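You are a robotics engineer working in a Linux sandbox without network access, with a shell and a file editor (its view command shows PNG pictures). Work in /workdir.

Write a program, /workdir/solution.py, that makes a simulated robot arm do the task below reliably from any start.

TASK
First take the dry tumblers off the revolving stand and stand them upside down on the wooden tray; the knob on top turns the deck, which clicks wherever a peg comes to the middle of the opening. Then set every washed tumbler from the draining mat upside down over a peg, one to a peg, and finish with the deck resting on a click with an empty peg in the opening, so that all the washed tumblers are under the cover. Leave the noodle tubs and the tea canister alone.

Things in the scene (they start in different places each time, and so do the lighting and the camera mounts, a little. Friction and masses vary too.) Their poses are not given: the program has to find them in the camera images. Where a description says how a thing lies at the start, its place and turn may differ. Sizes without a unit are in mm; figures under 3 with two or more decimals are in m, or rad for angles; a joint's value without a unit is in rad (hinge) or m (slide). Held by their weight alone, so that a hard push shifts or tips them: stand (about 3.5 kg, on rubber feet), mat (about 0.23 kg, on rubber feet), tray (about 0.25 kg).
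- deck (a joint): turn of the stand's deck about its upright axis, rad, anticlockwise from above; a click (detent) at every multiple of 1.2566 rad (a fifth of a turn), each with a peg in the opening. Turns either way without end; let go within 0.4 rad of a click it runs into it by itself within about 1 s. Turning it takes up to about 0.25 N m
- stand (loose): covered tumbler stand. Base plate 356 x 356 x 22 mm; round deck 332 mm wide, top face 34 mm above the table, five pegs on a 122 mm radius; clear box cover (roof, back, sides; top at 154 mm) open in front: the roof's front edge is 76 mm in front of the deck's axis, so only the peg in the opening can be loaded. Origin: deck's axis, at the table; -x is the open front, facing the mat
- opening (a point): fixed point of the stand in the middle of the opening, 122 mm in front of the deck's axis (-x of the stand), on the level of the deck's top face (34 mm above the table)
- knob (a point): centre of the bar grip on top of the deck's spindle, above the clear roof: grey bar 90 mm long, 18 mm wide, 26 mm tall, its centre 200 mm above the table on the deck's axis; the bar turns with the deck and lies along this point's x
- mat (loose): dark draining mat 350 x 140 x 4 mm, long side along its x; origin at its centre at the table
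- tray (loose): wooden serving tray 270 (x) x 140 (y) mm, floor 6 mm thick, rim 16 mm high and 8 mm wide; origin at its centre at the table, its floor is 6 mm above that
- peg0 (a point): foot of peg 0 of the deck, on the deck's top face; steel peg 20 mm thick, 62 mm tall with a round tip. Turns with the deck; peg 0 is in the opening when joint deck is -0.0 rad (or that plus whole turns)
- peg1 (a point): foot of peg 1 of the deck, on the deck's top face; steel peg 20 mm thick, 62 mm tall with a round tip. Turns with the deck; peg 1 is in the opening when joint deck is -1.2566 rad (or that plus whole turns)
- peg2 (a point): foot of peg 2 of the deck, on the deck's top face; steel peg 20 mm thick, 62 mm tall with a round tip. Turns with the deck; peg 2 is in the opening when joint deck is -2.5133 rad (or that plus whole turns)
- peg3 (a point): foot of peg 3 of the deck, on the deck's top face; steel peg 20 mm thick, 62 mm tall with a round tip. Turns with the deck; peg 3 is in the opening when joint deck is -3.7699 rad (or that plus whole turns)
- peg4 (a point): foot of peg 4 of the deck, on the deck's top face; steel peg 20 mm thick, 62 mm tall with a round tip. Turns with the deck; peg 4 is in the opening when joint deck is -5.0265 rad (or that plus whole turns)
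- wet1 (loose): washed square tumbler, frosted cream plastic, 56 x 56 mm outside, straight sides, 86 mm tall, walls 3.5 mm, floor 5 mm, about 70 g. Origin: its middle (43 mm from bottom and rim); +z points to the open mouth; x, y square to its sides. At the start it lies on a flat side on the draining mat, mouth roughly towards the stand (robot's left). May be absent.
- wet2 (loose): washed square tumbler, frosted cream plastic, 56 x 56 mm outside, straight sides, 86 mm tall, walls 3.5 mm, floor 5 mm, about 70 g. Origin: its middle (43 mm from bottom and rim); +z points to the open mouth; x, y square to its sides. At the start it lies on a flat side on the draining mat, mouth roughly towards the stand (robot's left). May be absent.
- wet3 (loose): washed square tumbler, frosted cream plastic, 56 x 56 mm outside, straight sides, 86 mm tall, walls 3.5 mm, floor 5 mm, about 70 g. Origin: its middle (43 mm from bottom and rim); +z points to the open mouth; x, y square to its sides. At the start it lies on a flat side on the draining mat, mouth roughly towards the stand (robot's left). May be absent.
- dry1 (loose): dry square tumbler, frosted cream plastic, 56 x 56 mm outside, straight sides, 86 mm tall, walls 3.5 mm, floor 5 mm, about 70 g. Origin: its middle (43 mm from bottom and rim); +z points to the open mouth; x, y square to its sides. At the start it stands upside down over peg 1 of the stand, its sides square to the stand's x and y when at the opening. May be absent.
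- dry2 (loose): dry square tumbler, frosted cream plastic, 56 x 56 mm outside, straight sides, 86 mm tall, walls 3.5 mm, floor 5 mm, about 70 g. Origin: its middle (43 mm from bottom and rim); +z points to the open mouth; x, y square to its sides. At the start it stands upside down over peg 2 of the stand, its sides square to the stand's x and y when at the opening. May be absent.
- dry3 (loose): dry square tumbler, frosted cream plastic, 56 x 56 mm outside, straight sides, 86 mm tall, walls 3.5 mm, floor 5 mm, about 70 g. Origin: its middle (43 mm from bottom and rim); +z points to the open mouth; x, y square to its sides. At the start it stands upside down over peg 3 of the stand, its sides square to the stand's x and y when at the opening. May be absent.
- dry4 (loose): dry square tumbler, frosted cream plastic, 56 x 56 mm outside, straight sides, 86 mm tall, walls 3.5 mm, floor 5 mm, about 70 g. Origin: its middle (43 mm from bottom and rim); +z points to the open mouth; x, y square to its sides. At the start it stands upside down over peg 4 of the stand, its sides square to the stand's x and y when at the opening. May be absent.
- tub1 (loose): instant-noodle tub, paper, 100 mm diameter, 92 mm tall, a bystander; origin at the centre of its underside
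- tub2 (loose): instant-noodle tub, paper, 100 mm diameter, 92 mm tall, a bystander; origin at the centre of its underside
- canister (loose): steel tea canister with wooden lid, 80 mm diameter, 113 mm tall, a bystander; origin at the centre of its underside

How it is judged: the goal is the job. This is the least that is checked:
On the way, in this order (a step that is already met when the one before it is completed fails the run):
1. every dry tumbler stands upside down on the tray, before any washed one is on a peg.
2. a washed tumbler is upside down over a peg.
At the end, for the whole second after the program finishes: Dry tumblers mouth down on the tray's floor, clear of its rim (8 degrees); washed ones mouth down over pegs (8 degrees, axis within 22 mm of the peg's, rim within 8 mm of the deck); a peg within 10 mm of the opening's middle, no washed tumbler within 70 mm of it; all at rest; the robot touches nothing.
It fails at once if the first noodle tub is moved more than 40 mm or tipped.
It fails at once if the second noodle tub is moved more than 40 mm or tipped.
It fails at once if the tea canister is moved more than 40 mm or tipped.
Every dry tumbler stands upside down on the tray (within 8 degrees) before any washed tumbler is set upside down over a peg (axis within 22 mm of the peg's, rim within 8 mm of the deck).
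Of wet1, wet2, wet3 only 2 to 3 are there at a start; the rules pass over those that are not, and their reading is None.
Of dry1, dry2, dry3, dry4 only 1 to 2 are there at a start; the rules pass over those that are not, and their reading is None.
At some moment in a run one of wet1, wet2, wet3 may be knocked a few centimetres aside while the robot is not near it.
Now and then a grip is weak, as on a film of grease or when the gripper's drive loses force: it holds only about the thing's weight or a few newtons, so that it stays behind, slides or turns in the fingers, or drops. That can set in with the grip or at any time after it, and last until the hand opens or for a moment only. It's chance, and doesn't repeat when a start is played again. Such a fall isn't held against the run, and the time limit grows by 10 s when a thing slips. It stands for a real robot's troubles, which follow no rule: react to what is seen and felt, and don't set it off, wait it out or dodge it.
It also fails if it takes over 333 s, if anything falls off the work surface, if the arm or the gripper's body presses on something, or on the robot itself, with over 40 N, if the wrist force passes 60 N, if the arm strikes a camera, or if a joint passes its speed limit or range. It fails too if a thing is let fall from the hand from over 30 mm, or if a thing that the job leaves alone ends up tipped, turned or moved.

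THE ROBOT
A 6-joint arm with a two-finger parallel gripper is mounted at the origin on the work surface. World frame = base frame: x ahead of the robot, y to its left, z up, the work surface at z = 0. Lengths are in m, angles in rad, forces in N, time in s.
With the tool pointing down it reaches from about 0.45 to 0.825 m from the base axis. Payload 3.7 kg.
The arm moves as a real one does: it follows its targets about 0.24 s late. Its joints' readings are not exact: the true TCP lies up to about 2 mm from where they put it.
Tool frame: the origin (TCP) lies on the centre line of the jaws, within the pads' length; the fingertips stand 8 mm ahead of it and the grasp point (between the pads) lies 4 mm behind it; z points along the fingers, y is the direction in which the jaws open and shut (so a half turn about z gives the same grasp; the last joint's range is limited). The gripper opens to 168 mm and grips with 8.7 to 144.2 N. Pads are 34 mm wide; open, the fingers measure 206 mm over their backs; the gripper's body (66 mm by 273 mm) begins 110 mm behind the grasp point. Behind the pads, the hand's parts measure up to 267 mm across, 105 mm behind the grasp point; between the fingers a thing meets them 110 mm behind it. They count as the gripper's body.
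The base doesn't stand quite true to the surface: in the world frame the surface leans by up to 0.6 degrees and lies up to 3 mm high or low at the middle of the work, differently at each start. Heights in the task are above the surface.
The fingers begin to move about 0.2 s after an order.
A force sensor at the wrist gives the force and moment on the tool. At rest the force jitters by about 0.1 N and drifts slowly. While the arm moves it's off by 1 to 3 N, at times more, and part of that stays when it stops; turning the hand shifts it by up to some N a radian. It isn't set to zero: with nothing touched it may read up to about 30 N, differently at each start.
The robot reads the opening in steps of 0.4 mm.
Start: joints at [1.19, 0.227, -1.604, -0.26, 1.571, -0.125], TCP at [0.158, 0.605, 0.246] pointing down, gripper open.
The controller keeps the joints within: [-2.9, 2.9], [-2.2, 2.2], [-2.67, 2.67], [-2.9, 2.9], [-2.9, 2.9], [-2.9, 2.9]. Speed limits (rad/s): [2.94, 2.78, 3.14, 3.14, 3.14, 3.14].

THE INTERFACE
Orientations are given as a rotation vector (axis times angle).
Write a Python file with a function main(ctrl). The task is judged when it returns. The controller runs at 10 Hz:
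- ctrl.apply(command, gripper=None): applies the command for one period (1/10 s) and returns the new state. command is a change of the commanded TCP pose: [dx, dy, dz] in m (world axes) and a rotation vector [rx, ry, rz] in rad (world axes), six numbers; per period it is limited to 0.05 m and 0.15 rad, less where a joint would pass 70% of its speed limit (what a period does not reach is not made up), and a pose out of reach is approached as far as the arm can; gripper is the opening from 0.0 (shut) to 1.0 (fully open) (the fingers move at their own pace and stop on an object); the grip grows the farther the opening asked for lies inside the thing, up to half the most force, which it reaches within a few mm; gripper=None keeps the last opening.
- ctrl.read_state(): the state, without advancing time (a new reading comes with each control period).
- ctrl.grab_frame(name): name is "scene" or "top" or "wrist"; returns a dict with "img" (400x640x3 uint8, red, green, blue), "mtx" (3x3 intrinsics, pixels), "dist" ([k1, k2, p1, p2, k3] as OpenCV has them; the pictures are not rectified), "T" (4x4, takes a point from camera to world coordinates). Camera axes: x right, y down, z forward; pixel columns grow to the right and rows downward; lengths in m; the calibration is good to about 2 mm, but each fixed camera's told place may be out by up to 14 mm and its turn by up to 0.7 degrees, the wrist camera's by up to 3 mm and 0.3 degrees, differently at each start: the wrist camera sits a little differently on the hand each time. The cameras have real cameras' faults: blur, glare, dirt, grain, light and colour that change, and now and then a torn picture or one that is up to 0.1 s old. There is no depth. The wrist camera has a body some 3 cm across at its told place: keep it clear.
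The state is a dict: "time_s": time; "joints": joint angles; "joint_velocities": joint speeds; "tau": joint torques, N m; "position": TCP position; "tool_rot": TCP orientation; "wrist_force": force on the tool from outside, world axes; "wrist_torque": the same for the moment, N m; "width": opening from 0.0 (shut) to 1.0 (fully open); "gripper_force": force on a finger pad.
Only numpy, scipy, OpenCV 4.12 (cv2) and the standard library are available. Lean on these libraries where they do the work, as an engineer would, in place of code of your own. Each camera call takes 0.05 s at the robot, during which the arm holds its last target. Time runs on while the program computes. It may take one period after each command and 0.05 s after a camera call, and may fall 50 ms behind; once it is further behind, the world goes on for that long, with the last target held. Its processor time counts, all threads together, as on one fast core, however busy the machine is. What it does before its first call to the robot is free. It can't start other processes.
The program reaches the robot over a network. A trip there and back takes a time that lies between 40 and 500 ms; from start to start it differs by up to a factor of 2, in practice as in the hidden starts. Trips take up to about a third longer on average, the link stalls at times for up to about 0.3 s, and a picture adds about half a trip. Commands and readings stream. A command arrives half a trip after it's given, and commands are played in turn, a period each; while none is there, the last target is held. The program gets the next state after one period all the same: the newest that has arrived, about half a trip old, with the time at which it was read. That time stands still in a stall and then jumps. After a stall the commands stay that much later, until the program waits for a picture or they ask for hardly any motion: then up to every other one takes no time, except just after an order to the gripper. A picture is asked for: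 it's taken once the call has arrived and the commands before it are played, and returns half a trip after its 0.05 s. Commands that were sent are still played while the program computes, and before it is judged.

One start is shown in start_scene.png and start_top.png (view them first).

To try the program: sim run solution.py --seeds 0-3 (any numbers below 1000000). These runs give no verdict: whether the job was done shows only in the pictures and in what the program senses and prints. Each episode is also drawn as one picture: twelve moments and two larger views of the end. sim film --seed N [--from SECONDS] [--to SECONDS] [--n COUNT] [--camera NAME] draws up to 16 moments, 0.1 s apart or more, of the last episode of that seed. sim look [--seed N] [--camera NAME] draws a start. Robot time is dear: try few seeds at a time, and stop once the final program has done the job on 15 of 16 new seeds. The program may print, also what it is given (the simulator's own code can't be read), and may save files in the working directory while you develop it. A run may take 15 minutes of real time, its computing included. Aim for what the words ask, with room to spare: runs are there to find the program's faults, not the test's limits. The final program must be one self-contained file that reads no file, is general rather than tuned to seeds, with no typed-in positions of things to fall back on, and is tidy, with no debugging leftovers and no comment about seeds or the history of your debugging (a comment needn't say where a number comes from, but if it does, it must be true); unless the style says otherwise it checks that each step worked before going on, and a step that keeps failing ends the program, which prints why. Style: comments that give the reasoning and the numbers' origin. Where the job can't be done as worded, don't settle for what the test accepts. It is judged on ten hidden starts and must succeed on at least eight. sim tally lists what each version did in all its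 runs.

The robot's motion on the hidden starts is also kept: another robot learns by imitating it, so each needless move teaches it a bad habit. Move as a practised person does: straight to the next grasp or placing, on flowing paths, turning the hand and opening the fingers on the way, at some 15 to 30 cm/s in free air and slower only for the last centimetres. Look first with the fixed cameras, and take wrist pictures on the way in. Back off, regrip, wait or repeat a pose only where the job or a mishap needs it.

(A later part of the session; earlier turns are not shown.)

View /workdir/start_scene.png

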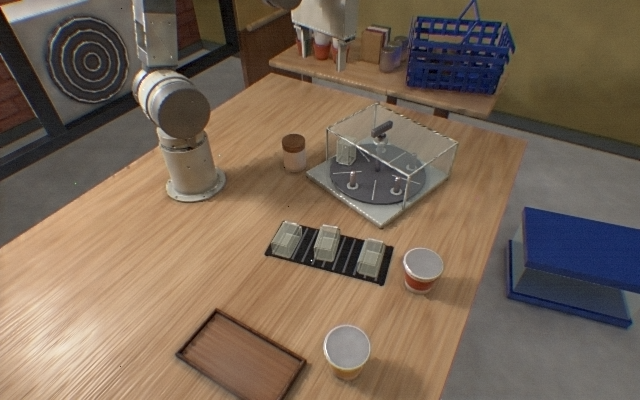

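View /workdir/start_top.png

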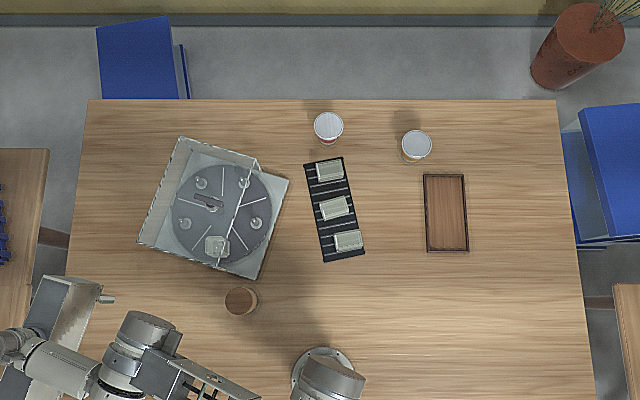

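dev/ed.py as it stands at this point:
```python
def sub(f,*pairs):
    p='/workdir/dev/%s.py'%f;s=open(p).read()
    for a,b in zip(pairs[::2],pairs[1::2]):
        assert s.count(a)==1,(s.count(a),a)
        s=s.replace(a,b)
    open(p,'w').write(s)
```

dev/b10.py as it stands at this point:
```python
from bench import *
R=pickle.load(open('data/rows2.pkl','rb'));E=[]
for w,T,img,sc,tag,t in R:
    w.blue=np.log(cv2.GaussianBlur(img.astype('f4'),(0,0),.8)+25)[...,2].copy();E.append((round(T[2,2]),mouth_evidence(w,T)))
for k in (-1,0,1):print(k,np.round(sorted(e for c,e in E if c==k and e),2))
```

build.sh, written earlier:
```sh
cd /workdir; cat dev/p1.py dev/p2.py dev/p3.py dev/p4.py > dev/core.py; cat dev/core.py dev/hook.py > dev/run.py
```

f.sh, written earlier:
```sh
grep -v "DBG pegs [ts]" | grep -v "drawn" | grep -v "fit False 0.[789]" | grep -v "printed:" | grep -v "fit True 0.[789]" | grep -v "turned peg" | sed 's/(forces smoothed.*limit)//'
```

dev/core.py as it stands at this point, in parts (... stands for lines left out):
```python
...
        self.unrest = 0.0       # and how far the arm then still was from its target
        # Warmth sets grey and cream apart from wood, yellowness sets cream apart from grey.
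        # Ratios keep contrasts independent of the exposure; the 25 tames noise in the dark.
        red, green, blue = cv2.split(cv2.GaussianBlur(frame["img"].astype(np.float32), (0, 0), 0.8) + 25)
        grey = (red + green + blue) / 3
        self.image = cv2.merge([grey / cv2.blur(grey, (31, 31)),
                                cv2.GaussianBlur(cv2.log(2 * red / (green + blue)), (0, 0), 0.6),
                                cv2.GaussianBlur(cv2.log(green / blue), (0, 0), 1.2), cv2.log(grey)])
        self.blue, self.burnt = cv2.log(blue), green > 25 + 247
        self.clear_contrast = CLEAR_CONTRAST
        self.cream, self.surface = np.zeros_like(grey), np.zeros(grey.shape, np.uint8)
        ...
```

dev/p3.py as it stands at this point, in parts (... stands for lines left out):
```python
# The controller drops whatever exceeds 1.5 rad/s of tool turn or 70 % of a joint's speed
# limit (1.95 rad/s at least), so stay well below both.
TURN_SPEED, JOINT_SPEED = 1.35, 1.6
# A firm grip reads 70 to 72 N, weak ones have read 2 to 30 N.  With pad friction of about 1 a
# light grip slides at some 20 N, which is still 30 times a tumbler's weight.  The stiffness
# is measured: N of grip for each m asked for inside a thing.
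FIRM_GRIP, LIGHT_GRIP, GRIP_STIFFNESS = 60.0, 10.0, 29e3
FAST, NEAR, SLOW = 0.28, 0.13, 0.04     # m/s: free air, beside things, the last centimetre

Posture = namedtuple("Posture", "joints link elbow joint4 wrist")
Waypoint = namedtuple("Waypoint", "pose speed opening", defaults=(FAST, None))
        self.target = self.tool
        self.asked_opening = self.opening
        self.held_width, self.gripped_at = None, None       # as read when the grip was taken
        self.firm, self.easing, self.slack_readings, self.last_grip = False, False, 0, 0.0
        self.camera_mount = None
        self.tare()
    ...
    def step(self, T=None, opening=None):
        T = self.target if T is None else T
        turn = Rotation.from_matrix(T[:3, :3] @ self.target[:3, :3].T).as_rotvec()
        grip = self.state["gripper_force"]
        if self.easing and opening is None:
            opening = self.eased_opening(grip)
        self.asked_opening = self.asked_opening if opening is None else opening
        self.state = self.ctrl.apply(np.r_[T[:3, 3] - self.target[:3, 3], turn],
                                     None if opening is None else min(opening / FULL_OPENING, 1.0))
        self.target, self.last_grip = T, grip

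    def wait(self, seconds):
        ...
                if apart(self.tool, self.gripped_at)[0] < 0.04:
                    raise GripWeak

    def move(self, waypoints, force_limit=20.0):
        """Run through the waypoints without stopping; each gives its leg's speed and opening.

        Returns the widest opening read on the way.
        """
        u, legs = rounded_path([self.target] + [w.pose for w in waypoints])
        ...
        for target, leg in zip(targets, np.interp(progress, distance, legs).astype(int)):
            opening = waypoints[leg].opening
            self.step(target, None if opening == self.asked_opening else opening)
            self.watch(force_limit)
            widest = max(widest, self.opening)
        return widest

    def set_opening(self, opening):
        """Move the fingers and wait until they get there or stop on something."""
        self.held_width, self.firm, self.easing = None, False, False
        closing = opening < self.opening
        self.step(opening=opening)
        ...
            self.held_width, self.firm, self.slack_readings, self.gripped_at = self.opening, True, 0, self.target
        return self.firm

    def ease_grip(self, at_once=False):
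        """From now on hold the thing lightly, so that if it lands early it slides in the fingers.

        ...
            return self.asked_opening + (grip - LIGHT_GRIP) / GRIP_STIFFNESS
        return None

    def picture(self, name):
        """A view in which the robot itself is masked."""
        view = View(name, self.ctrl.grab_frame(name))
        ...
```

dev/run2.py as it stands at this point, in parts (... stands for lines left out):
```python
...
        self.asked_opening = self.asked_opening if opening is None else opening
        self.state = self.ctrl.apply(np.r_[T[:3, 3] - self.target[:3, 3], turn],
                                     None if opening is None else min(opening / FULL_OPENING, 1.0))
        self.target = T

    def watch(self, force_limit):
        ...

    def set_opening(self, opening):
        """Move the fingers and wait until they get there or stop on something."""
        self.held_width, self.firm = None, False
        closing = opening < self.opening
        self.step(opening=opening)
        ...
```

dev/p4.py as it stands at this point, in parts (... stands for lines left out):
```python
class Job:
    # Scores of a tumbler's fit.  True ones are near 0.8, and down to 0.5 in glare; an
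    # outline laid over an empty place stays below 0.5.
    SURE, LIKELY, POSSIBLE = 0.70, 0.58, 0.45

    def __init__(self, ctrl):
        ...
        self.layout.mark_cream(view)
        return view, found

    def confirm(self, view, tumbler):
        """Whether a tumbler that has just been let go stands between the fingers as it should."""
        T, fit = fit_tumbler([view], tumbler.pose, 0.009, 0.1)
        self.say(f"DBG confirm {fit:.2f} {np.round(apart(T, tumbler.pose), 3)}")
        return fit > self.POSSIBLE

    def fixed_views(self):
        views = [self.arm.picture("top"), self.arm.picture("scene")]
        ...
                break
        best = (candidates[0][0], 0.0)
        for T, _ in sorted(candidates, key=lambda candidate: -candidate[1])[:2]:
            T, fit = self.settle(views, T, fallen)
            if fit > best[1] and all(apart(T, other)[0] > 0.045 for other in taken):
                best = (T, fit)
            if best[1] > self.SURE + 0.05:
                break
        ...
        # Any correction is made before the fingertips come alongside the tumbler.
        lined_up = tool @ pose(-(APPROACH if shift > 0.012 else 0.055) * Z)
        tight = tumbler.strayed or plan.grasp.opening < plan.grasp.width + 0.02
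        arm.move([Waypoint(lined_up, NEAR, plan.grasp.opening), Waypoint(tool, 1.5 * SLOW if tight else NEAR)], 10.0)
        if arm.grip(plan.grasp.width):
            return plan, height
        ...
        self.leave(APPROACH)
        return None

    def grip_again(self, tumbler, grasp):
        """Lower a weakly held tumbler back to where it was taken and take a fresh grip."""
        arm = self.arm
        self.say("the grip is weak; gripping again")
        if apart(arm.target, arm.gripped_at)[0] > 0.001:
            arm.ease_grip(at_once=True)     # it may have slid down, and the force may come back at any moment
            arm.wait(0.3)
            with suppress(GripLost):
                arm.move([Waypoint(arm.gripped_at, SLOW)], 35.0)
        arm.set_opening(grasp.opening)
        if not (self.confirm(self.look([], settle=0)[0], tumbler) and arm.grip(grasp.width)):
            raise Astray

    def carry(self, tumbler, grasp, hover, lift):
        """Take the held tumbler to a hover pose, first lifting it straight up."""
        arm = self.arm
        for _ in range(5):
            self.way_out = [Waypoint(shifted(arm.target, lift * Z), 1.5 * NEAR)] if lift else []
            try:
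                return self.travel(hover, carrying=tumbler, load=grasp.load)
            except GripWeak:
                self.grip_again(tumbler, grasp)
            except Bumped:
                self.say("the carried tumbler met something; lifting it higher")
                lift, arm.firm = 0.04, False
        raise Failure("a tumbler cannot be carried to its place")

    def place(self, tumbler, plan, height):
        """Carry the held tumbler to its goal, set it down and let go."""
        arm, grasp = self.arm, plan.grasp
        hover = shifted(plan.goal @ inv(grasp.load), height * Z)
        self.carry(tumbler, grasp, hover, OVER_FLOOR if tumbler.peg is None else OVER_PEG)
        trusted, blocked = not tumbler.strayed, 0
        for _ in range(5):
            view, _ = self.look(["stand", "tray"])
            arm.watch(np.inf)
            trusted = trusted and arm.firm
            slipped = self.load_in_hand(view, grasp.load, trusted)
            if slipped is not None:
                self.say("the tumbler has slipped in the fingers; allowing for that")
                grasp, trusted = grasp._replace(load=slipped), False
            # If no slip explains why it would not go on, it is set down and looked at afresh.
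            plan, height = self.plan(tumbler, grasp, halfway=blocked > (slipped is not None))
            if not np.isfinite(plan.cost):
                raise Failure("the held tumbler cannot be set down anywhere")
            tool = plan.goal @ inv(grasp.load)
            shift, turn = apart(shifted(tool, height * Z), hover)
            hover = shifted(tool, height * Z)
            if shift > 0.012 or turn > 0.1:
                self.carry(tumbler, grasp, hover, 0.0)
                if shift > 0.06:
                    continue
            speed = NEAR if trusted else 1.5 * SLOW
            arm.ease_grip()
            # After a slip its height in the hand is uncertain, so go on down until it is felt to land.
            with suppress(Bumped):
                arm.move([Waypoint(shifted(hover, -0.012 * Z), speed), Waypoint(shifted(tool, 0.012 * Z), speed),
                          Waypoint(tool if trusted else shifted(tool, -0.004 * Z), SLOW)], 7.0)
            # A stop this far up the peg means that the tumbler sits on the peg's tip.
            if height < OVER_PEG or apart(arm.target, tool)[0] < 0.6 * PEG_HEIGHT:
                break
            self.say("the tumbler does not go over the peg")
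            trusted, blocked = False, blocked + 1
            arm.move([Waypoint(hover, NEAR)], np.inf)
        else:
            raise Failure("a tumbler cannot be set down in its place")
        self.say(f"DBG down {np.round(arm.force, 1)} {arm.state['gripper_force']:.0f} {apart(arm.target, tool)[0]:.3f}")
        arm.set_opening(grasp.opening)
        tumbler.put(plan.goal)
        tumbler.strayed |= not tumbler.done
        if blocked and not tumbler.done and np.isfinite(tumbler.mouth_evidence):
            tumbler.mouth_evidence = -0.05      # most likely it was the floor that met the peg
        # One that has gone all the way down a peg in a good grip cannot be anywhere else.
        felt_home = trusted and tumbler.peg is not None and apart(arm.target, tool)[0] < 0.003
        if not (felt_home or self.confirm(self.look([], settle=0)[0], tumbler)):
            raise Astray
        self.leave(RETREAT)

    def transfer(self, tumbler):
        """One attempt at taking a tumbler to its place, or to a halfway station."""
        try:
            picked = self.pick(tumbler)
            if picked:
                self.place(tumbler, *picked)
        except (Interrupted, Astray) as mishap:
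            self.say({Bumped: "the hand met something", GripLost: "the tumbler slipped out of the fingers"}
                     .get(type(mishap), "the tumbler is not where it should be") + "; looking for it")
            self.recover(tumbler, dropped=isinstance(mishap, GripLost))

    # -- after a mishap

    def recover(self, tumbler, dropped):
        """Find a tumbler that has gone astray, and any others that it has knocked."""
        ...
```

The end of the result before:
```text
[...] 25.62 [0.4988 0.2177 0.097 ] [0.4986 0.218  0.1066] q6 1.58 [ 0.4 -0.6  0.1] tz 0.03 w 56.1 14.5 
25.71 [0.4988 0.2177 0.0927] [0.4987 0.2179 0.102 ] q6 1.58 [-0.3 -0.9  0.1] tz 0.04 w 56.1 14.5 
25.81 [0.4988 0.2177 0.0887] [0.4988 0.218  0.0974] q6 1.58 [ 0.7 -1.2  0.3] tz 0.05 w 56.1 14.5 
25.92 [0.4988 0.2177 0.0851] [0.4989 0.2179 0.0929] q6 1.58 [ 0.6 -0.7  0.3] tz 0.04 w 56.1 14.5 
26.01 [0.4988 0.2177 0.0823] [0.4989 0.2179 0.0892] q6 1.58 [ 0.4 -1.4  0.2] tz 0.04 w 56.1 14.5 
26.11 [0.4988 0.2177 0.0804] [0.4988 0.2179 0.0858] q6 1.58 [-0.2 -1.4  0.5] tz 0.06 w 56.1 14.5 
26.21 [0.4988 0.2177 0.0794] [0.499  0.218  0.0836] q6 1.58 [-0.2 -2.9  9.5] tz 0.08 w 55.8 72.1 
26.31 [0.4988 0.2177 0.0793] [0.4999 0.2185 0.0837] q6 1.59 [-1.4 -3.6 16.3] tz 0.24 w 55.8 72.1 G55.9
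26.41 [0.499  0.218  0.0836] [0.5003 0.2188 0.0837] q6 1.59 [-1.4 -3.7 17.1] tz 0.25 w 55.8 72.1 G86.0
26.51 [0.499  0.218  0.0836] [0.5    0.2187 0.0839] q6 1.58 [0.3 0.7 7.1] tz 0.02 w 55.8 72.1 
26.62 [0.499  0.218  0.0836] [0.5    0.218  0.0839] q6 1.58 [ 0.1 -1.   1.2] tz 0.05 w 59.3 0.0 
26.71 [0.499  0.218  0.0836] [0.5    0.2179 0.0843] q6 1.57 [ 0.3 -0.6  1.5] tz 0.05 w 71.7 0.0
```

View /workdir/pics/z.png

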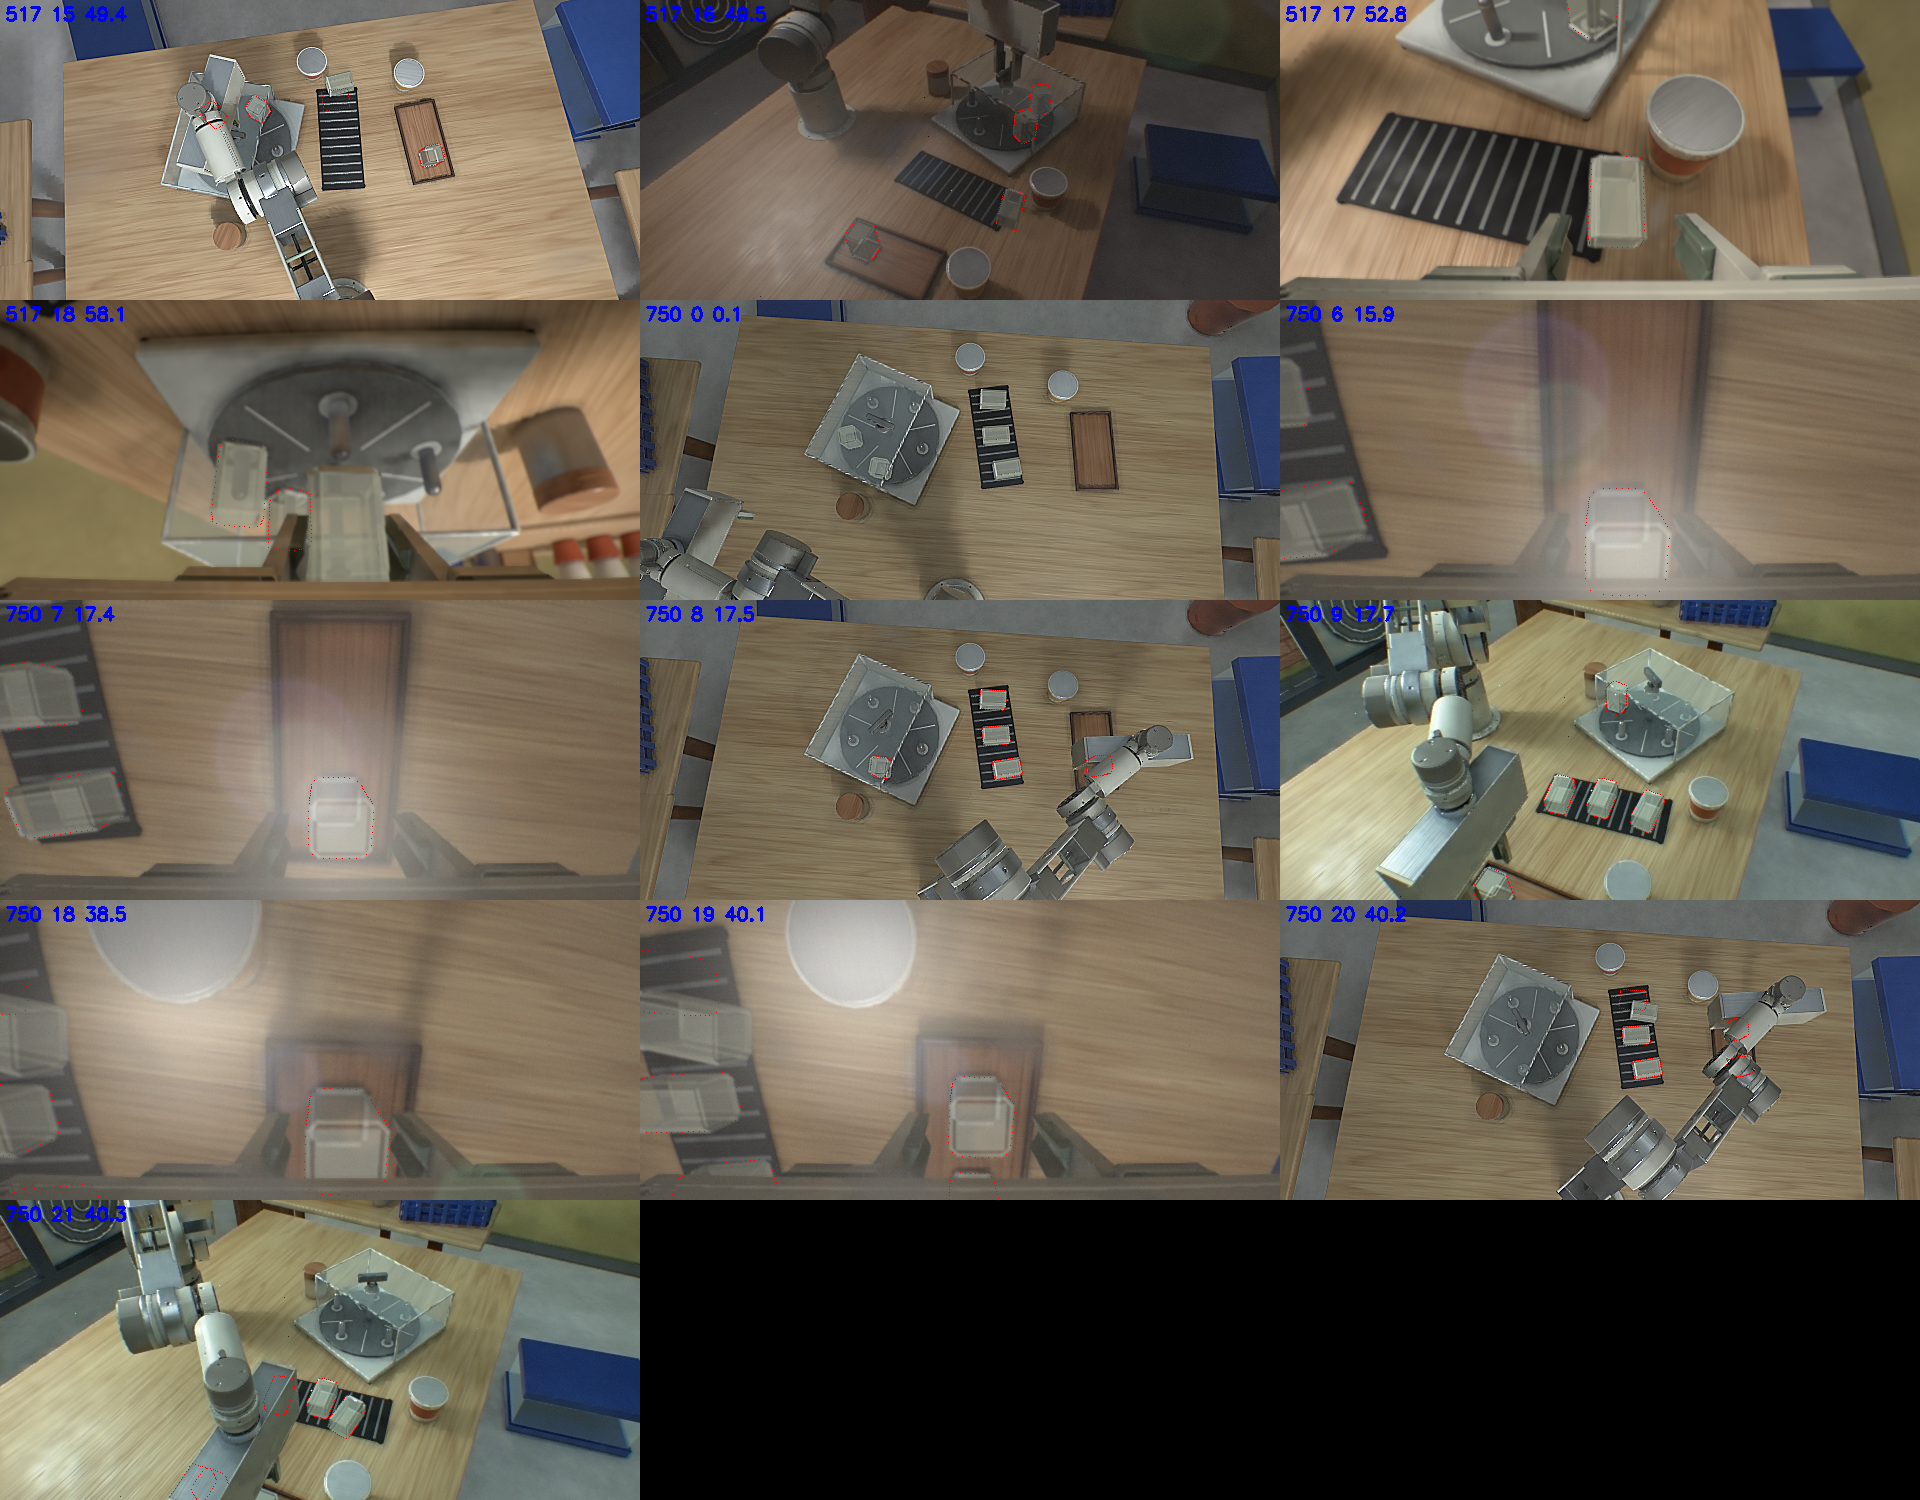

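```bash
cd /workdir; export OMP_NUM_THREADS=1; cat dev/bench.py; cat > dev/b11.py <<'E'
import pickle,sys,glob,numpy as np,os
from bench import *
files=sorted(glob.glob('data/run_2*.pkl'),key=os.path.getmtime)[-24:]
for f in files:
    d=pickle.load(open(f,'rb'));V=d['views'];rows=[]
    for i,v in enumerate(V[:-1]):
        if v['name']!='wrist' or v['x'] is None or 'load' in v: continue
        tm=v['state']['time_s']
        if not any(abs(t-tm)<.05 and any(k in s for k in('confirm','onpeg','fit True')) for t,s in d['out']): continue
        nx=V[i+1];L=Layout();L.x=nx['x'];L.deck_angle=v['angle']
        T=min((T for _,T in v['tumblers']),key=lambda T:apart(T,v['target'])[0])
        if apart(T,v['target'])[0]>.11: continue
        r=[]
        img=v['frame']['img'];low=np.percentile(cv2.blur(img[:280:2,::2],(3,3)).reshape(-1,3),0.5,axis=0)
        for base in (999,40,20):
            fr=dict(v['frame'],img=img.astype(np.float32)-max(low.min()-base,0))
            w=View('wrist',fr);w.burnt=img[...,1]>247;w.tool=w.told@inv(MOUNT);w.camera=L.camera(w);w.free[277:]=0;L.mark_cream(w)
            r.append(fit_tumbler([w],T,.012,.2)[1])
            r.append(max(fit_tumbler([w],shifted(T,o),.012,.2)[1] for o in (.07*X,-.07*X,.07*Y,-.07*Y)) if len(rows)<2 else np.nan)
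        rows.append([low.min()]+r)
    if rows:
        R=np.array(rows);print(f[-8:-4],len(R),'low',R[:,0].min().round(),R[:,0].max().round(),'min',R[:,1::2].min(0).round(2),'mean',R[:,1::2].mean(0).round(2),'false',np.nanmax(R[:,2::2],0).round(2))
E
python3 dev/b11.py
```

```text
import pickle,glob,sys
from core import *
def mkview(v,L):
    w=View(v['name'],v['frame']);st=v['state']
    class C:
        def read_state(s): return st
        def grab_frame(s,n): return v['frame']
    a=Arm(C());a.camera_mount=MOUNT;a.target=v['target']
    if 'load' in v:a.held_width=.056
    w=a.picture(v['name']);w.camera=L.camera(w);return w
s,fr=pickle.load(open(sorted(glob.glob('data/start_*.pkl'))[0],'rb'));MOUNT=inv(pose(s['position'],s['tool_rot']))@fr['wrist'][0]['T']
def runs(pat='*'):
    for f in sorted(glob.glob('data/run_%s.pkl'%pat)):
        d=pickle.load(open(f,'rb'));d['tag']=f[9:-4]
        d['bad']=min([t for t,m in d['out'] if 'looking' in m or 'slipped' in m or 'does not go' in m]+[999]);yield d
def views(d,name='wrist',upto=None):
    V=d['views']
    for i,v in enumerate(V):
        if v['name']!=name or v['x'] is None or i<3 or v['state']['time_s']>(upto or d['bad']+.01): continue
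        L=Layout();xx=(V[i+1]['x'] if i+1<len(V) else d['x']);L.x[:len(xx)]=xx;L.deck_angle=v['angle'];w=mkview(v,L);L.mark_cream(w);yield v,w,L
6112 2 low 58.0 63.0 min [0.61 0.63 0.65] mean [0.65 0.68 0.71] false [0.38 0.42 0.44]
5652 8 low 19.0 33.0 min [0.69 0.69 0.69] mean [0.77 0.77 0.77] false [0.42 0.42 0.43]
4806 8 low 24.0 40.0 min [0.68 0.68 0.72] mean [0.74 0.74 0.77] false [0.44 0.44 0.46]
6082 10 low 66.0 84.0 min [0.48 0.53 0.53] mean [0.65 0.68 0.69] false [0.4  0.47 0.51]
8671 6 low 39.0 50.0 min [0.74 0.74 0.74] mean [0.79 0.79 0.79] false [0.55 0.57 0.6 ]
7219 8 low 23.0 34.0 min [0.63 0.63 0.67] mean [0.74 0.74 0.76] false [0.44 0.44 0.45]
8878 10 low 38.0 60.0 min [0.49 0.51 0.57] mean [0.67 0.68 0.71] false [0.32 0.35 0.38]
7492 12 low 31.0 57.0 min [0.61 0.65 0.67] mean [0.73 0.74 0.77] false [0.52 0.52 0.53]
2243 8 low 24.0 34.0 min [0.65 0.65 0.68] mean [0.74 0.74 0.75] false [0.55 0.55 0.56]
4626 9 low 17.0 30.0 min [0.66 0.66 0.63] mean [0.75 0.75 0.74] false [0.53 0.53 0.53]
2882 9 low 36.0 47.0 min [0.43 0.45 0.53] mean [0.65 0.65 0.69] false [0.41 0.43 0.47]
3039 13 low 28.0 53.0 min [0.42 0.42 0.48] mean [0.7  0.7  0.73] false [0.49 0.49 0.5 ]
5231 9 low 21.0 34.0 min [0.69 0.69 0.69] mean [0.76 0.76 0.77] false [0.44 0.44 0.45]
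4209 21 low 13.0 26.0 min [0.76 0.76 0.76] mean [0.81 0.81 0.81] false [0.51 0.51 0.52]
5107 11 low 18.0 33.0 min [0.56 0.56 0.56] mean [0.75 0.75 0.76] false [0.55 0.55 0.55]
4973 14 low 44.0 71.0 min [0.4  0.39 0.4 ] mean [0.64 0.65 0.66] false [0.46 0.48 0.5 ]
8177 4 low 24.0 33.0 min [0.78 0.78 0.8 ] mean [0.79 0.79 0.8 ] false [0.48 0.48 0.49]
0517 5 low 13.0 26.0 min [0.78 0.78 0.78] mean [0.81 0.81 0.81] false [0.51 0.51 0.52]
0457 6 low 43.0 63.0 min [0.61 0.64 0.67] mean [0.7  0.72 0.73] false [0.48 0.49 0.53]
8249 6 low 49.0 64.0 min [0.57 0.59 0.61] mean [0.73 0.74 0.75] false [0.4  0.41 0.42]
2759 5 low 53.0 61.0 min [0.54 0.59 0.67] mean [0.71 0.74 0.76] false [0.37 0.39 0.43]
0633 8 low 47.0 69.0 min [0.49 0.53 0.56] mean [0.75 0.76 0.77] false [0.5  0.5  0.52]
5598 5 low 33.0 43.0 min [0.7  0.7  0.74] mean [0.75 0.75 0.77] false [0.56 0.56 0.58]
1750 6 low 53.0 61.0 min [0.29 0.33 0.38] mean [0.52 0.57 0.61] false [0.33 0.38 0.44]
```

```bash
cd /workdir/dev; python3 - <<'E'
from ed import sub
import re
sub('p2','''        red, green, blue = cv2.split(cv2.GaussianBlur(frame["img"].astype(np.float32), (0, 0), 0.8) + 25)
''','''        # Fog or glare on the wrist camera lifts its darkest pixels above the usual 25; that is taken off.
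        smooth = cv2.GaussianBlur(frame["img"].astype(np.float32), (0, 0), 0.8)
        veil = np.clip(np.percentile(smooth[:280:2, ::2].min(2), 0.5) - 25, 0, 45) if name == "wrist" else 0
        red, green, blue = cv2.split(np.maximum(smooth - np.float32(veil), 0) + 25)
''','cv2.log(blue), green > 25 + 247','cv2.log(blue), smooth[..., 1] > 247')
s=open('p3.py').read()
a=s.index('    def ease_grip');b=s.index('    def picture')
s=s[:a]+s[b:]
a=s.index('    def watch');b=s.index('    def move')
s=s[:a]+'''    def halt(self):
        """The target runs ahead of the arm; taking it back stops the arm sooner and unloads it."""
        ends = np.array([to_coordinates(T) for T in (self.target, self.tool)])
        distance, turn = apart(self.target, self.tool)
        for T in from_coordinates(np.linspace(*ends, 2 + int(max(distance / 0.03, turn / 0.12)))[1:]):
            self.step(T)

    def watch(self, force_limit, landing=False):
        """Break off if the wrist is loaded or the grip has failed."""
        trouble = None
        if self.held_width:
            self.slack_readings = self.slack_readings + 1 if self.state["gripper_force"] < 0.5 else 0
            if self.opening < self.held_width - 0.005 or self.slack_readings >= 3:
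                self.held_width, trouble = None, GripLost
            elif self.firm and self.state["gripper_force"] < FIRM_GRIP:
                # In mid-air there is nowhere better to take the thing than on to its goal.
                self.firm = False
                trouble = GripWeak if landing or apart(self.tool, self.gripped_at)[0] < 0.04 else None
        if norm(self.force) > force_limit:
            trouble = Bumped
        if trouble:
            if trouble is Bumped or landing:
                self.halt()
            raise trouble

'''+s[b:]
open('p3.py','w').write(s)
sub('p3','''        grip = self.state["gripper_force"]
        if self.easing and opening is None:
            opening = self.eased_opening(grip)
''','','self.target, self.last_grip = T, grip','self.target = T',
'self.firm, self.easing, self.slack_readings, self.last_grip = False, False, 0, 0.0','self.firm, self.slack_readings = False, 0',
'self.held_width, self.firm, self.easing = None, False, False','self.held_width, self.firm = None, False',
'''# A firm grip reads 70 to 72 N, weak ones have read 2 to 30 N.  With pad friction of about 1 a
# light grip slides at some 20 N, which is still 30 times a tumbler's weight.  The stiffness
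# is measured: N of grip for each m asked for inside a thing.
FIRM_GRIP, LIGHT_GRIP, GRIP_STIFFNESS = 60.0, 10.0, 29e3
FAST, NEAR, SLOW = 0.28, 0.13, 0.04     # m/s: free air, beside things, the last centimetre
''','''FAST, NEAR, SLOW = 0.28, 0.13, 0.032    # m/s: free air, beside things, the last centimetre
# Pressing down costs about 6 N/mm, and the arm goes on for some 0.3 s after a touch (both
# measured).  So where a touch may come at any height, 18 mm/s keeps the force near 35 N.
CREEP = 0.018
FIRM_GRIP = 60.0        # a sound grip reads 70 to 72 N, weak ones have read 2 to 30 N
''',
'def move(self, waypoints, force_limit=20.0):','def move(self, waypoints, force_limit=20.0, landing=False):',
'            self.watch(force_limit)\n','            self.watch(force_limit, landing)\n',
'''        Returns the widest''','''        A landing is broken off as soon as the grip weakens.  Returns the widest''')
s=open('p4.py').read()
a=s.index('    def grip_again');b=s.index('    def transfer')
s=s[:a]+'''    def grip_again(self, tumbler, grasp):
        """Lower a weakly held tumbler back to where it was taken and take a fresh grip."""
        arm = self.arm
        self.say("the grip is weak; gripping again")
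        if apart(arm.target, arm.gripped_at)[0] > 0.001:
            arm.wait(0.3)
            arm.tare()
            with suppress(Bumped):      # it may have slid down, and then lands early
                arm.move([Waypoint(arm.gripped_at, CREEP)], 5.0)
        arm.set_opening(grasp.opening)
        if apart(arm.target, arm.gripped_at)[0] > 0.001:
            arm.move([Waypoint(arm.gripped_at, SLOW)], 7.0)
        if not (self.confirm(tumbler, 0.005) and arm.grip(grasp.width)):
            raise Astray

    def carry(self, tumbler, grasp, hover, lift):
        """Take the held tumbler to a hover pose, first lifting it straight up."""
        arm = self.arm
        for _ in range(5):
            self.way_out = [Waypoint(shifted(arm.target, lift * Z), 1.5 * NEAR)] if lift else []
            try:
                return self.travel(hover, carrying=tumbler, load=grasp.load)
            except GripWeak:
                self.grip_again(tumbler, grasp)
            except Bumped:
                self.say("the carried tumbler met something; lifting it higher")
                lift, arm.firm = 0.04, False
        raise Failure("a tumbler cannot be carried to its place")

    def lower(self, hover, tool, trusted):
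        """Come straight down on a tool pose; whether that went as a well held tumbler should."""
        arm = self.arm
        with suppress(Bumped):
            if trusted:
                with suppress(GripWeak):
                    arm.move([Waypoint(shifted(hover, -0.012 * Z), NEAR), Waypoint(shifted(tool, 0.014 * Z), NEAR),
                              Waypoint(tool, SLOW)], 7.0, landing=True)
                    return True
            else:
                arm.move([Waypoint(hover, NEAR)])
            # Its height in the hand is uncertain, so go on down until it is felt to land.
            arm.firm = False
            arm.move([Waypoint(shifted(tool, -0.003 * Z), CREEP)], 5.0, landing=True)
        return False

    def place(self, tumbler, plan, height):
        """Carry the held tumbler to its goal, set it down and let go."""
        arm, grasp = self.arm, plan.grasp
        hover = shifted(plan.goal @ inv(grasp.load), height * Z)
        self.carry(tumbler, grasp, hover, OVER_FLOOR if tumbler.peg is None else OVER_PEG)
        trusted, blocked = not tumbler.strayed, 0
        for _ in range(5):
            view, _ = self.look(["stand", "tray"])
            arm.watch(np.inf)
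            trusted = trusted and arm.firm
            slipped = self.load_in_hand(view, grasp.load, trusted)
            if slipped is not None:
                self.say("the tumbler has slipped in the fingers; allowing for that")
                grasp, trusted = grasp._replace(load=slipped), False
            # If no slip explains why it would not go on, it is set down and looked at afresh.
            plan, height = self.plan(tumbler, grasp, halfway=blocked > (slipped is not None))
            if not np.isfinite(plan.cost):
                raise Failure("the held tumbler cannot be set down anywhere")
            tool = plan.goal @ inv(grasp.load)
            shift, turn = apart(shifted(tool, height * Z), hover)
            hover = shifted(tool, height * Z)
            if shift > 0.03 or turn > 0.2:
                self.carry(tumbler, grasp, hover, 0.0)
                if shift > 0.06:
                    continue
            trusted = self.lower(hover, tool, trusted)
            # A stop this far up the peg means that the tumbler sits on the peg's tip.
            if height < OVER_PEG or apart(arm.target, tool)[0] < 0.6 * PEG_HEIGHT:
                break
            self.say("the tumbler does not go over the peg")
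            blocked += 1
            arm.move([Waypoint(hover, NEAR)], np.inf)
        else:
            raise Failure("a tumbler cannot be set down in its place")
        self.say(f"DBG down {np.round(arm.force, 1)} {arm.state['gripper_force']:.0f} {apart(arm.target, tool)[0]:.3f}")
        arm.set_opening(grasp.opening)
        tumbler.put(plan.goal)
        tumbler.strayed |= not tumbler.done
        if blocked and not tumbler.done and np.isfinite(tumbler.mouth_evidence):
            tumbler.mouth_evidence = -0.05      # most likely it was the floor that met the peg
        # One that has gone all the way down a peg in a sound grip cannot be anywhere else.
        if not ((trusted and tumbler.peg is not None) or self.confirm(tumbler, 0.015)):
            raise Astray
        self.leave(RETREAT)

'''+s[b:]
open('p4.py','w').write(s)
sub('p4','''    def confirm(self, view, tumbler):
        """Whether a tumbler that has just been let go stands between the fingers as it should."""
        T, fit = fit_tumbler([view], tumbler.pose, 0.009, 0.1)
        self.say(f"DBG confirm {fit:.2f} {np.round(apart(T, tumbler.pose), 3)}")
        return fit > self.POSSIBLE
''','''    def confirm(self, tumbler, tolerance):
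        """Whether a tumbler that has just been let go rests between the fingers as it should."""
        T, fit = fit_tumbler([self.look([], settle=0)[0]], tumbler.pose, 0.012, 0.1)
        self.say(f"DBG confirm {fit:.2f} {np.round(apart(T, tumbler.pose), 3)}")
        # In a poor picture, a faint fit still counts if it is just where it was expected.
        return fit > self.FAINT and apart(T, tumbler.pose)[0] < (tolerance if fit > self.POSSIBLE else 0.003)
''','SURE, LIKELY, POSSIBLE = 0.70, 0.58, 0.45','SURE, LIKELY, POSSIBLE, FAINT = 0.70, 0.58, 0.45, 0.25',
'''            T, fit = self.settle(views, T, fallen)
''','''            T, fit = self.settle(views, T, fallen)
            fit -= 0.3 * max(norm(T[:2, 3] - near[:2]) - 0.15, 0)       # few get that far
''',
'Waypoint(tool, 1.5 * SLOW if tight else NEAR)','Waypoint(tool, 2 * SLOW if tight else NEAR)')
E
cd ..; sh dev/build.sh; grep -n "easing\|LIGHT_GRIP" dev/core.py; OMP_NUM_THREADS=1 python3 dev/b10.py | tail -5; sim run dev/run.py --seeds 21,25,28,30,31,32,33,34 | sh dev/f.sh
```

```text
  0.31  0.31  0.31  0.32  0.33  0.34  0.34  0.35  0.36  0.37  0.37  0.38
  0.38  0.4   0.4   0.4   0.42  0.43  0.44  0.45  0.46  0.46  0.47  0.47
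  0.47  0.47  0.47  0.49  0.5   0.5   0.5   0.51  0.52  0.52  0.55  0.55
  0.6   0.62  0.62]
1 [0.12 0.17 0.19 0.22 0.26 0.3  0.31 0.37 0.42 0.52]
seed 21: ran (67.73 s, 1.44 s of it while the program computed)
  peaks : {'wrist_N': 25.89, 'joint_speed': 0.51}
      0.3 s  3 washed tumblers on the mat
      3.5 s  DBG pegs wrist [ 0.    0.02  0.86  0.04 -0.03] [0.  2.1 2.3 2.2 2.2]
      9.8 s  DBG onpeg 0.81 [0.008 0.048]
     14.6 s  DBG hand 0.54 0.04 0.006 0.08 True
     15.9 s  DBG down [-0.2 -0.1  0. ] 71 0.000
     16.6 s  DBG confirm 0.79 [0.003 0.017]
     16.6 s  a dry tumbler is on the tray
     27.0 s  DBG hand 0.54 -0.01 0.007 0.00 True
     28.6 s  DBG down [-0.2 -0.1 -0.4] 72 0.000
     29.1 s  a washed tumbler is over its peg
     42.7 s  DBG hand 0.51 0.00 0.003 0.22 True
     44.4 s  DBG down [-0.4  0.2 -0.6] 70 0.000
     44.9 s  a washed tumbler is over its peg
     50.2 s  DBG fit False 0.36 [0.022 0.115]
     50.2 s  DBG hunt False 0.68 [ 0.724 -0.099  0.028] [-0.16  0.99 -0.01]
     58.8 s  DBG hand 0.52 -0.00 0.007 0.06 True
     60.5 s  DBG down [ 0.1 -0.1 -0.6] 70 0.000
     61.0 s  a washed tumbler is over its peg
     66.3 s  DBG deck 0.0 1.0 [0.3, 0.59, 0.29, 0.35, 0.35]
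     66.3 s  finished
    tag 3162098727
seed 25: ran (70.47 s, 1.32 s of it while the program computed)
  peaks : {'wrist_N': 30.18, 'joint_speed': 0.51}
      0.5 s  3 washed tumblers on the mat
      3.6 s  DBG pegs wrist [0.   0.16 1.07 0.07 0.08] [0.  2.2 2.3 2.2 2.2]
     10.1 s  DBG onpeg 0.79 [0.004 0.046]
     15.1 s  DBG hand 0.64 0.05 0.005 0.00 True
     16.5 s  DBG down [-0.3 -0.   0.1] 72 0.000
     17.2 s  DBG confirm 0.79 [0.003 0.017]
     17.2 s  a dry tumbler is on the tray
     27.9 s  DBG hand 0.55 0.00 0.000 0.15 True
     29.6 s  DBG down [-0.3 -0.  -0.5] 72 0.000
     30.1 s  a washed tumbler is over its peg
     44.4 s  DBG hand 0.53 0.02 0.001 0.25 True
     46.0 s  DBG down [0.2 0.4 0. ] 70 0.000
     46.5 s  a washed tumbler is over its peg
     60.7 s  DBG hand 0.49 0.03 0.003 0.24 True
     62.3 s  DBG down [-0.6 -0.3  0.3] 71 0.000
     62.8 s  a washed tumbler is over its peg
     69.1 s  DBG deck 0.0 1.0 [0.34, 0.62, 0.3, 0.33, 0.37]
     69.1 s  finished
    tag 3162307297
seed 28: ran (91.0 s, 2.28 s of it while the program computed)
  peaks : {'wrist_N': 27.01, 'joint_speed': 0.51}
      0.3 s  3 washed tumblers on the mat
      3.5 s  DBG pegs wrist [0.   0.13 0.07 0.84 0.93] [0.  2.3 2.3 2.2 2.3]
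      9.0 s  DBG onpeg 0.56 [0.003 0.056]
     14.0 s  DBG hand 0.53 0.01 0.004 0.00 True
     15.5 s  DBG down [-3.8  3.  21.4] 72 0.004
     16.2 s  DBG confirm 0.54 [0.001 0.003]
     16.2 s  a dry tumbler is on the tray
     24.7 s  DBG onpeg 0.56 [0.003 0.004]
     29.7 s  DBG hand 0.62 0.01 0.006 0.01 True
     31.0 s  DBG down [ 0.   0.3 -0.6] 72 0.000
     31.7 s  DBG confirm 0.34 [0.001 0.018]
     31.7 s  a dry tumbler is on the tray
     34.9 s  DBG fit False 0.36 [0.002 0.031]
     34.9 s  DBG fit True 0.36 [0.006 0.183]
     34.9 s  DBG hunt False 0.53 [ 0.456 -0.137  0.031] [-0.23  0.97  0.01]
     34.9 s  DBG hunt True 0.80 [ 0.649 -0.118  0.033] [0.07 1.   0.01]
     39.6 s  the grip is weak; gripping again
     41.2 s  DBG confirm 0.62 [0.001 0.011]
     41.9 s  the grip is weak; gripping again
     43.4 s  DBG confirm 0.62 [0.001 0.004]
     47.9 s  DBG hand 0.37 -0.01 0.003 0.03 True
     49.5 s  DBG down [-0.3  0.5 -0.3] 72 0.000
     50.0 s  a washed tumbler is over its peg
     65.2 s  DBG hand 0.32 -0.00 0.001 0.00 True
     66.9 s  DBG down [-0.   0.1 -0.1] 72 0.000
     67.2 s  a washed tumbler is over its peg
     81.0 s  DBG hand 0.34 -0.01 0.004 0.12 True
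     82.7 s  DBG down [0.2 0.  0.2] 71 0.000
     83.2 s  a washed tumbler is over its peg
     89.6 s  DBG deck 0.0 0.0 [0.5, 0.25, 0.27, 0.29, 0.24]
     89.6 s  finished
    tag 3162347595
seed 30: ran (71.53 s, 1.08 s of it while the program computed)
  peaks : {'wrist_N': 28.68, 'joint_speed': 0.5}
      0.5 s  2 washed tumblers on the mat
      3.7 s  DBG pegs wrist [ 0.    1.12  1.07  0.08 -0.  ] [0.  2.3 2.2 2.2 2.3]
      9.3 s  DBG onpeg 0.74 [0.006 0.096]
     14.1 s  DBG hand 0.33 0.18 0.015 0.02 True
     14.1 s  the tumbler has slipped in the fingers; allowing for that
     18.5 s  DBG down [ 0.   0.2 -0.1] 70 0.003
     19.2 s  DBG confirm 0.80 [0.006 0.032]
     19.2 s  a dry tumbler is on the tray
     27.5 s  DBG onpeg 0.77 [0.004 0.008]
     32.3 s  DBG hand 0.45 -0.01 0.010 0.39 True
     33.8 s  DBG down [ 0.1  0.1 -0.5] 72 0.000
     34.4 s  DBG confirm 0.79 [0.002 0.017]
     34.4 s  a dry tumbler is on the tray
     45.0 s  DBG hand 0.48 0.05 0.006 0.28 True
     46.7 s  DBG down [0.1 0.2 0.1] 70 0.000
     47.4 s  a washed tumbler is over its peg
     61.3 s  DBG hand 0.47 0.01 0.007 0.35 True
     63.0 s  DBG down [ 0.1 -0.8 -0.3] 70 0.000
     63.5 s  a washed tumbler is over its peg
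     70.1 s  DBG deck 0.0 0.0 [0.67, 0.3, 0.45, 0.43, 0.38]
     70.1 s  finished
    tag 3162294135
seed 31: ran (56.07 s, 1.05 s of it while the program computed)
  peaks : {'wrist_N': 27.82, 'joint_speed': 0.5}
      0.3 s  2 washed tumblers on the mat
      3.4 s  DBG pegs wrist [ 0.    0.06  1.06 -0.01 -0.04] [0.  2.4 2.2 2.2 2.3]
      9.6 s  DBG onpeg 0.79 [0.001 0.025]
     11.5 s  the grip is weak; gripping again
     13.8 s  DBG confirm 0.75 [0.001 0.013]
     17.6 s  DBG hand 0.53 0.00 0.004 0.00 True
     19.0 s  DBG down [-0.1  0.2 -0.2] 72 0.000
     19.6 s  DBG confirm 0.65 [0.001 0.001]
     19.6 s  a dry tumbler is on the tray
     30.0 s  DBG hand 0.44 -0.00 0.003 0.10 True
     31.7 s  DBG down [-0.3  0.1  0.1] 71 0.000
     32.3 s  a washed tumbler is over its peg
     46.1 s  DBG hand 0.43 -0.00 0.002 0.11 True
     47.7 s  DBG down [-0.2  0.2 -0.2] 71 0.000
     48.2 s  a washed tumbler is over its peg
     54.7 s  DBG deck 0.0 0.0 [0.66, 0.24, 0.35, 0.35, 0.27]
     54.7 s  finished
    tag 3227757564
seed 32: ran (50.28 s, 0.99 s of it while the program computed)
  peaks : {'wrist_N': 29.31, 'joint_speed': 0.51}
      0.3 s  2 washed tumblers on the mat
      3.4 s  DBG pegs wrist [ 0.    1.04  0.08  0.05 -0.05] [0.  2.2 2.3 2.2 2.2]
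      8.9 s  DBG onpeg 0.74 [0.004 0.023]
     14.0 s  DBG hand 0.67 -0.00 0.002 0.00 True
     15.3 s  DBG down [ 0.1  0.5 -0.3] 71 0.000
     16.0 s  DBG confirm 0.76 [0.001 0.036]
     16.0 s  a dry tumbler is on the tray
     24.4 s  DBG hand 0.57 0.00 0.004 0.11 True
     26.1 s  DBG down [-0.1 -0.5 -0. ] 71 0.000
     26.6 s  a washed tumbler is over its peg
     32.5 s  DBG fit False 0.44 [0.012 0.262]
     32.5 s  DBG hunt False 0.86 [ 0.511 -0.1    0.033] [0.16 0.99 0.  ]
     40.6 s  DBG hand 0.56 0.00 0.001 0.10 True
     42.3 s  DBG down [-0.2  0.2  0. ] 71 0.000
     42.9 s  a washed tumbler is over its peg
     48.9 s  DBG deck 0.0 1.0 [0.3, 0.59, 0.27, 0.34, 0.33]
     48.9 s  finished
    tag 3228675092
seed 33: ran (70.7 s, 1.1 s of it while the program computed)
  peaks : {'wrist_N': 24.23, 'joint_speed': 0.51}
      0.5 s  2 washed tumblers on the mat
      3.8 s  DBG pegs wrist [0.   1.08 0.07 1.05 0.  ] [0.  2.2 2.3 2.2 2.3]
      9.5 s  DBG onpeg 0.74 [0.002 0.071]
     14.6 s  DBG hand 0.65 -0.00 0.003 0.00 True
     15.8 s  DBG down [0.3 0.6 0.3] 70 0.000
     16.5 s  DBG confirm 0.77 [0.002 0.008]
     16.5 s  a dry tumbler is on the tray
     25.8 s  DBG onpeg 0.80 [0.001 0.029]
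     30.9 s  DBG hand 0.45 0.09 0.011 0.01 True
     32.4 s  DBG down [-1.6  2.1 13.7] 69 0.004
     33.2 s  DBG confirm 0.80 [0.002 0.011]
     33.2 s  a dry tumbler is on the tray
     44.1 s  DBG hand 0.56 0.00 0.002 0.11 True
     45.7 s  DBG down [ 0.2  0.2 -0.3] 71 0.000
     46.4 s  a washed tumbler is over its peg
     61.2 s  DBG hand 0.58 0.00 0.001 0.10 True
     62.9 s  DBG down [-0.1 -0.  -0.3] 71 0.000
     63.4 s  a washed tumbler is over its peg
     69.3 s  DBG deck 0.0 4.0 [0.27, 0.39, 0.42, 0.32, 0.72]
     69.3 s  finished
    tag 3231150348
seed 34: ran (69.73 s, 1.29 s of it while the program computed)
  peaks : {'wrist_N': 14.19, 'joint_speed': 0.5}
      0.3 s  3 washed tumblers on the mat
      3.6 s  DBG pegs wrist [0.   0.06 1.1  0.03 0.05] [0.  2.4 2.2 2.2 2.3]
     10.3 s  DBG onpeg 0.82 [0.002 0.026]
     15.1 s  DBG hand 0.56 0.01 0.005 0.00 True
     16.5 s  DBG down [ 0.1 -0.1 -0.3] 72 0.000
     17.2 s  DBG confirm 0.80 [0.001 0.   ]
     17.2 s  a dry tumbler is on the tray
     28.0 s  DBG hand 0.58 -0.00 0.002 0.05 True
     29.7 s  DBG down [-0.1  0.5 -0.4] 72 0.000
     30.3 s  a washed tumbler is over its peg
     44.3 s  DBG hand 0.59 -0.00 0.001 0.06 True
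     46.0 s  DBG down [-0.4 -0.3 -0.3] 71 0.000
     46.5 s  a washed tumbler is over its peg
     60.3 s  DBG hand 0.55 -0.00 0.000 0.01 True
     62.0 s  DBG down [-0.1  0.6 -0.4] 71 0.000
     62.5 s  a washed tumbler is over its peg
     68.3 s  DBG deck 0.0 1.0 [0.42, 0.66, 0.36, 0.41, 0.43]
     68.3 s  finished
    tag 3251231196
8 run
```

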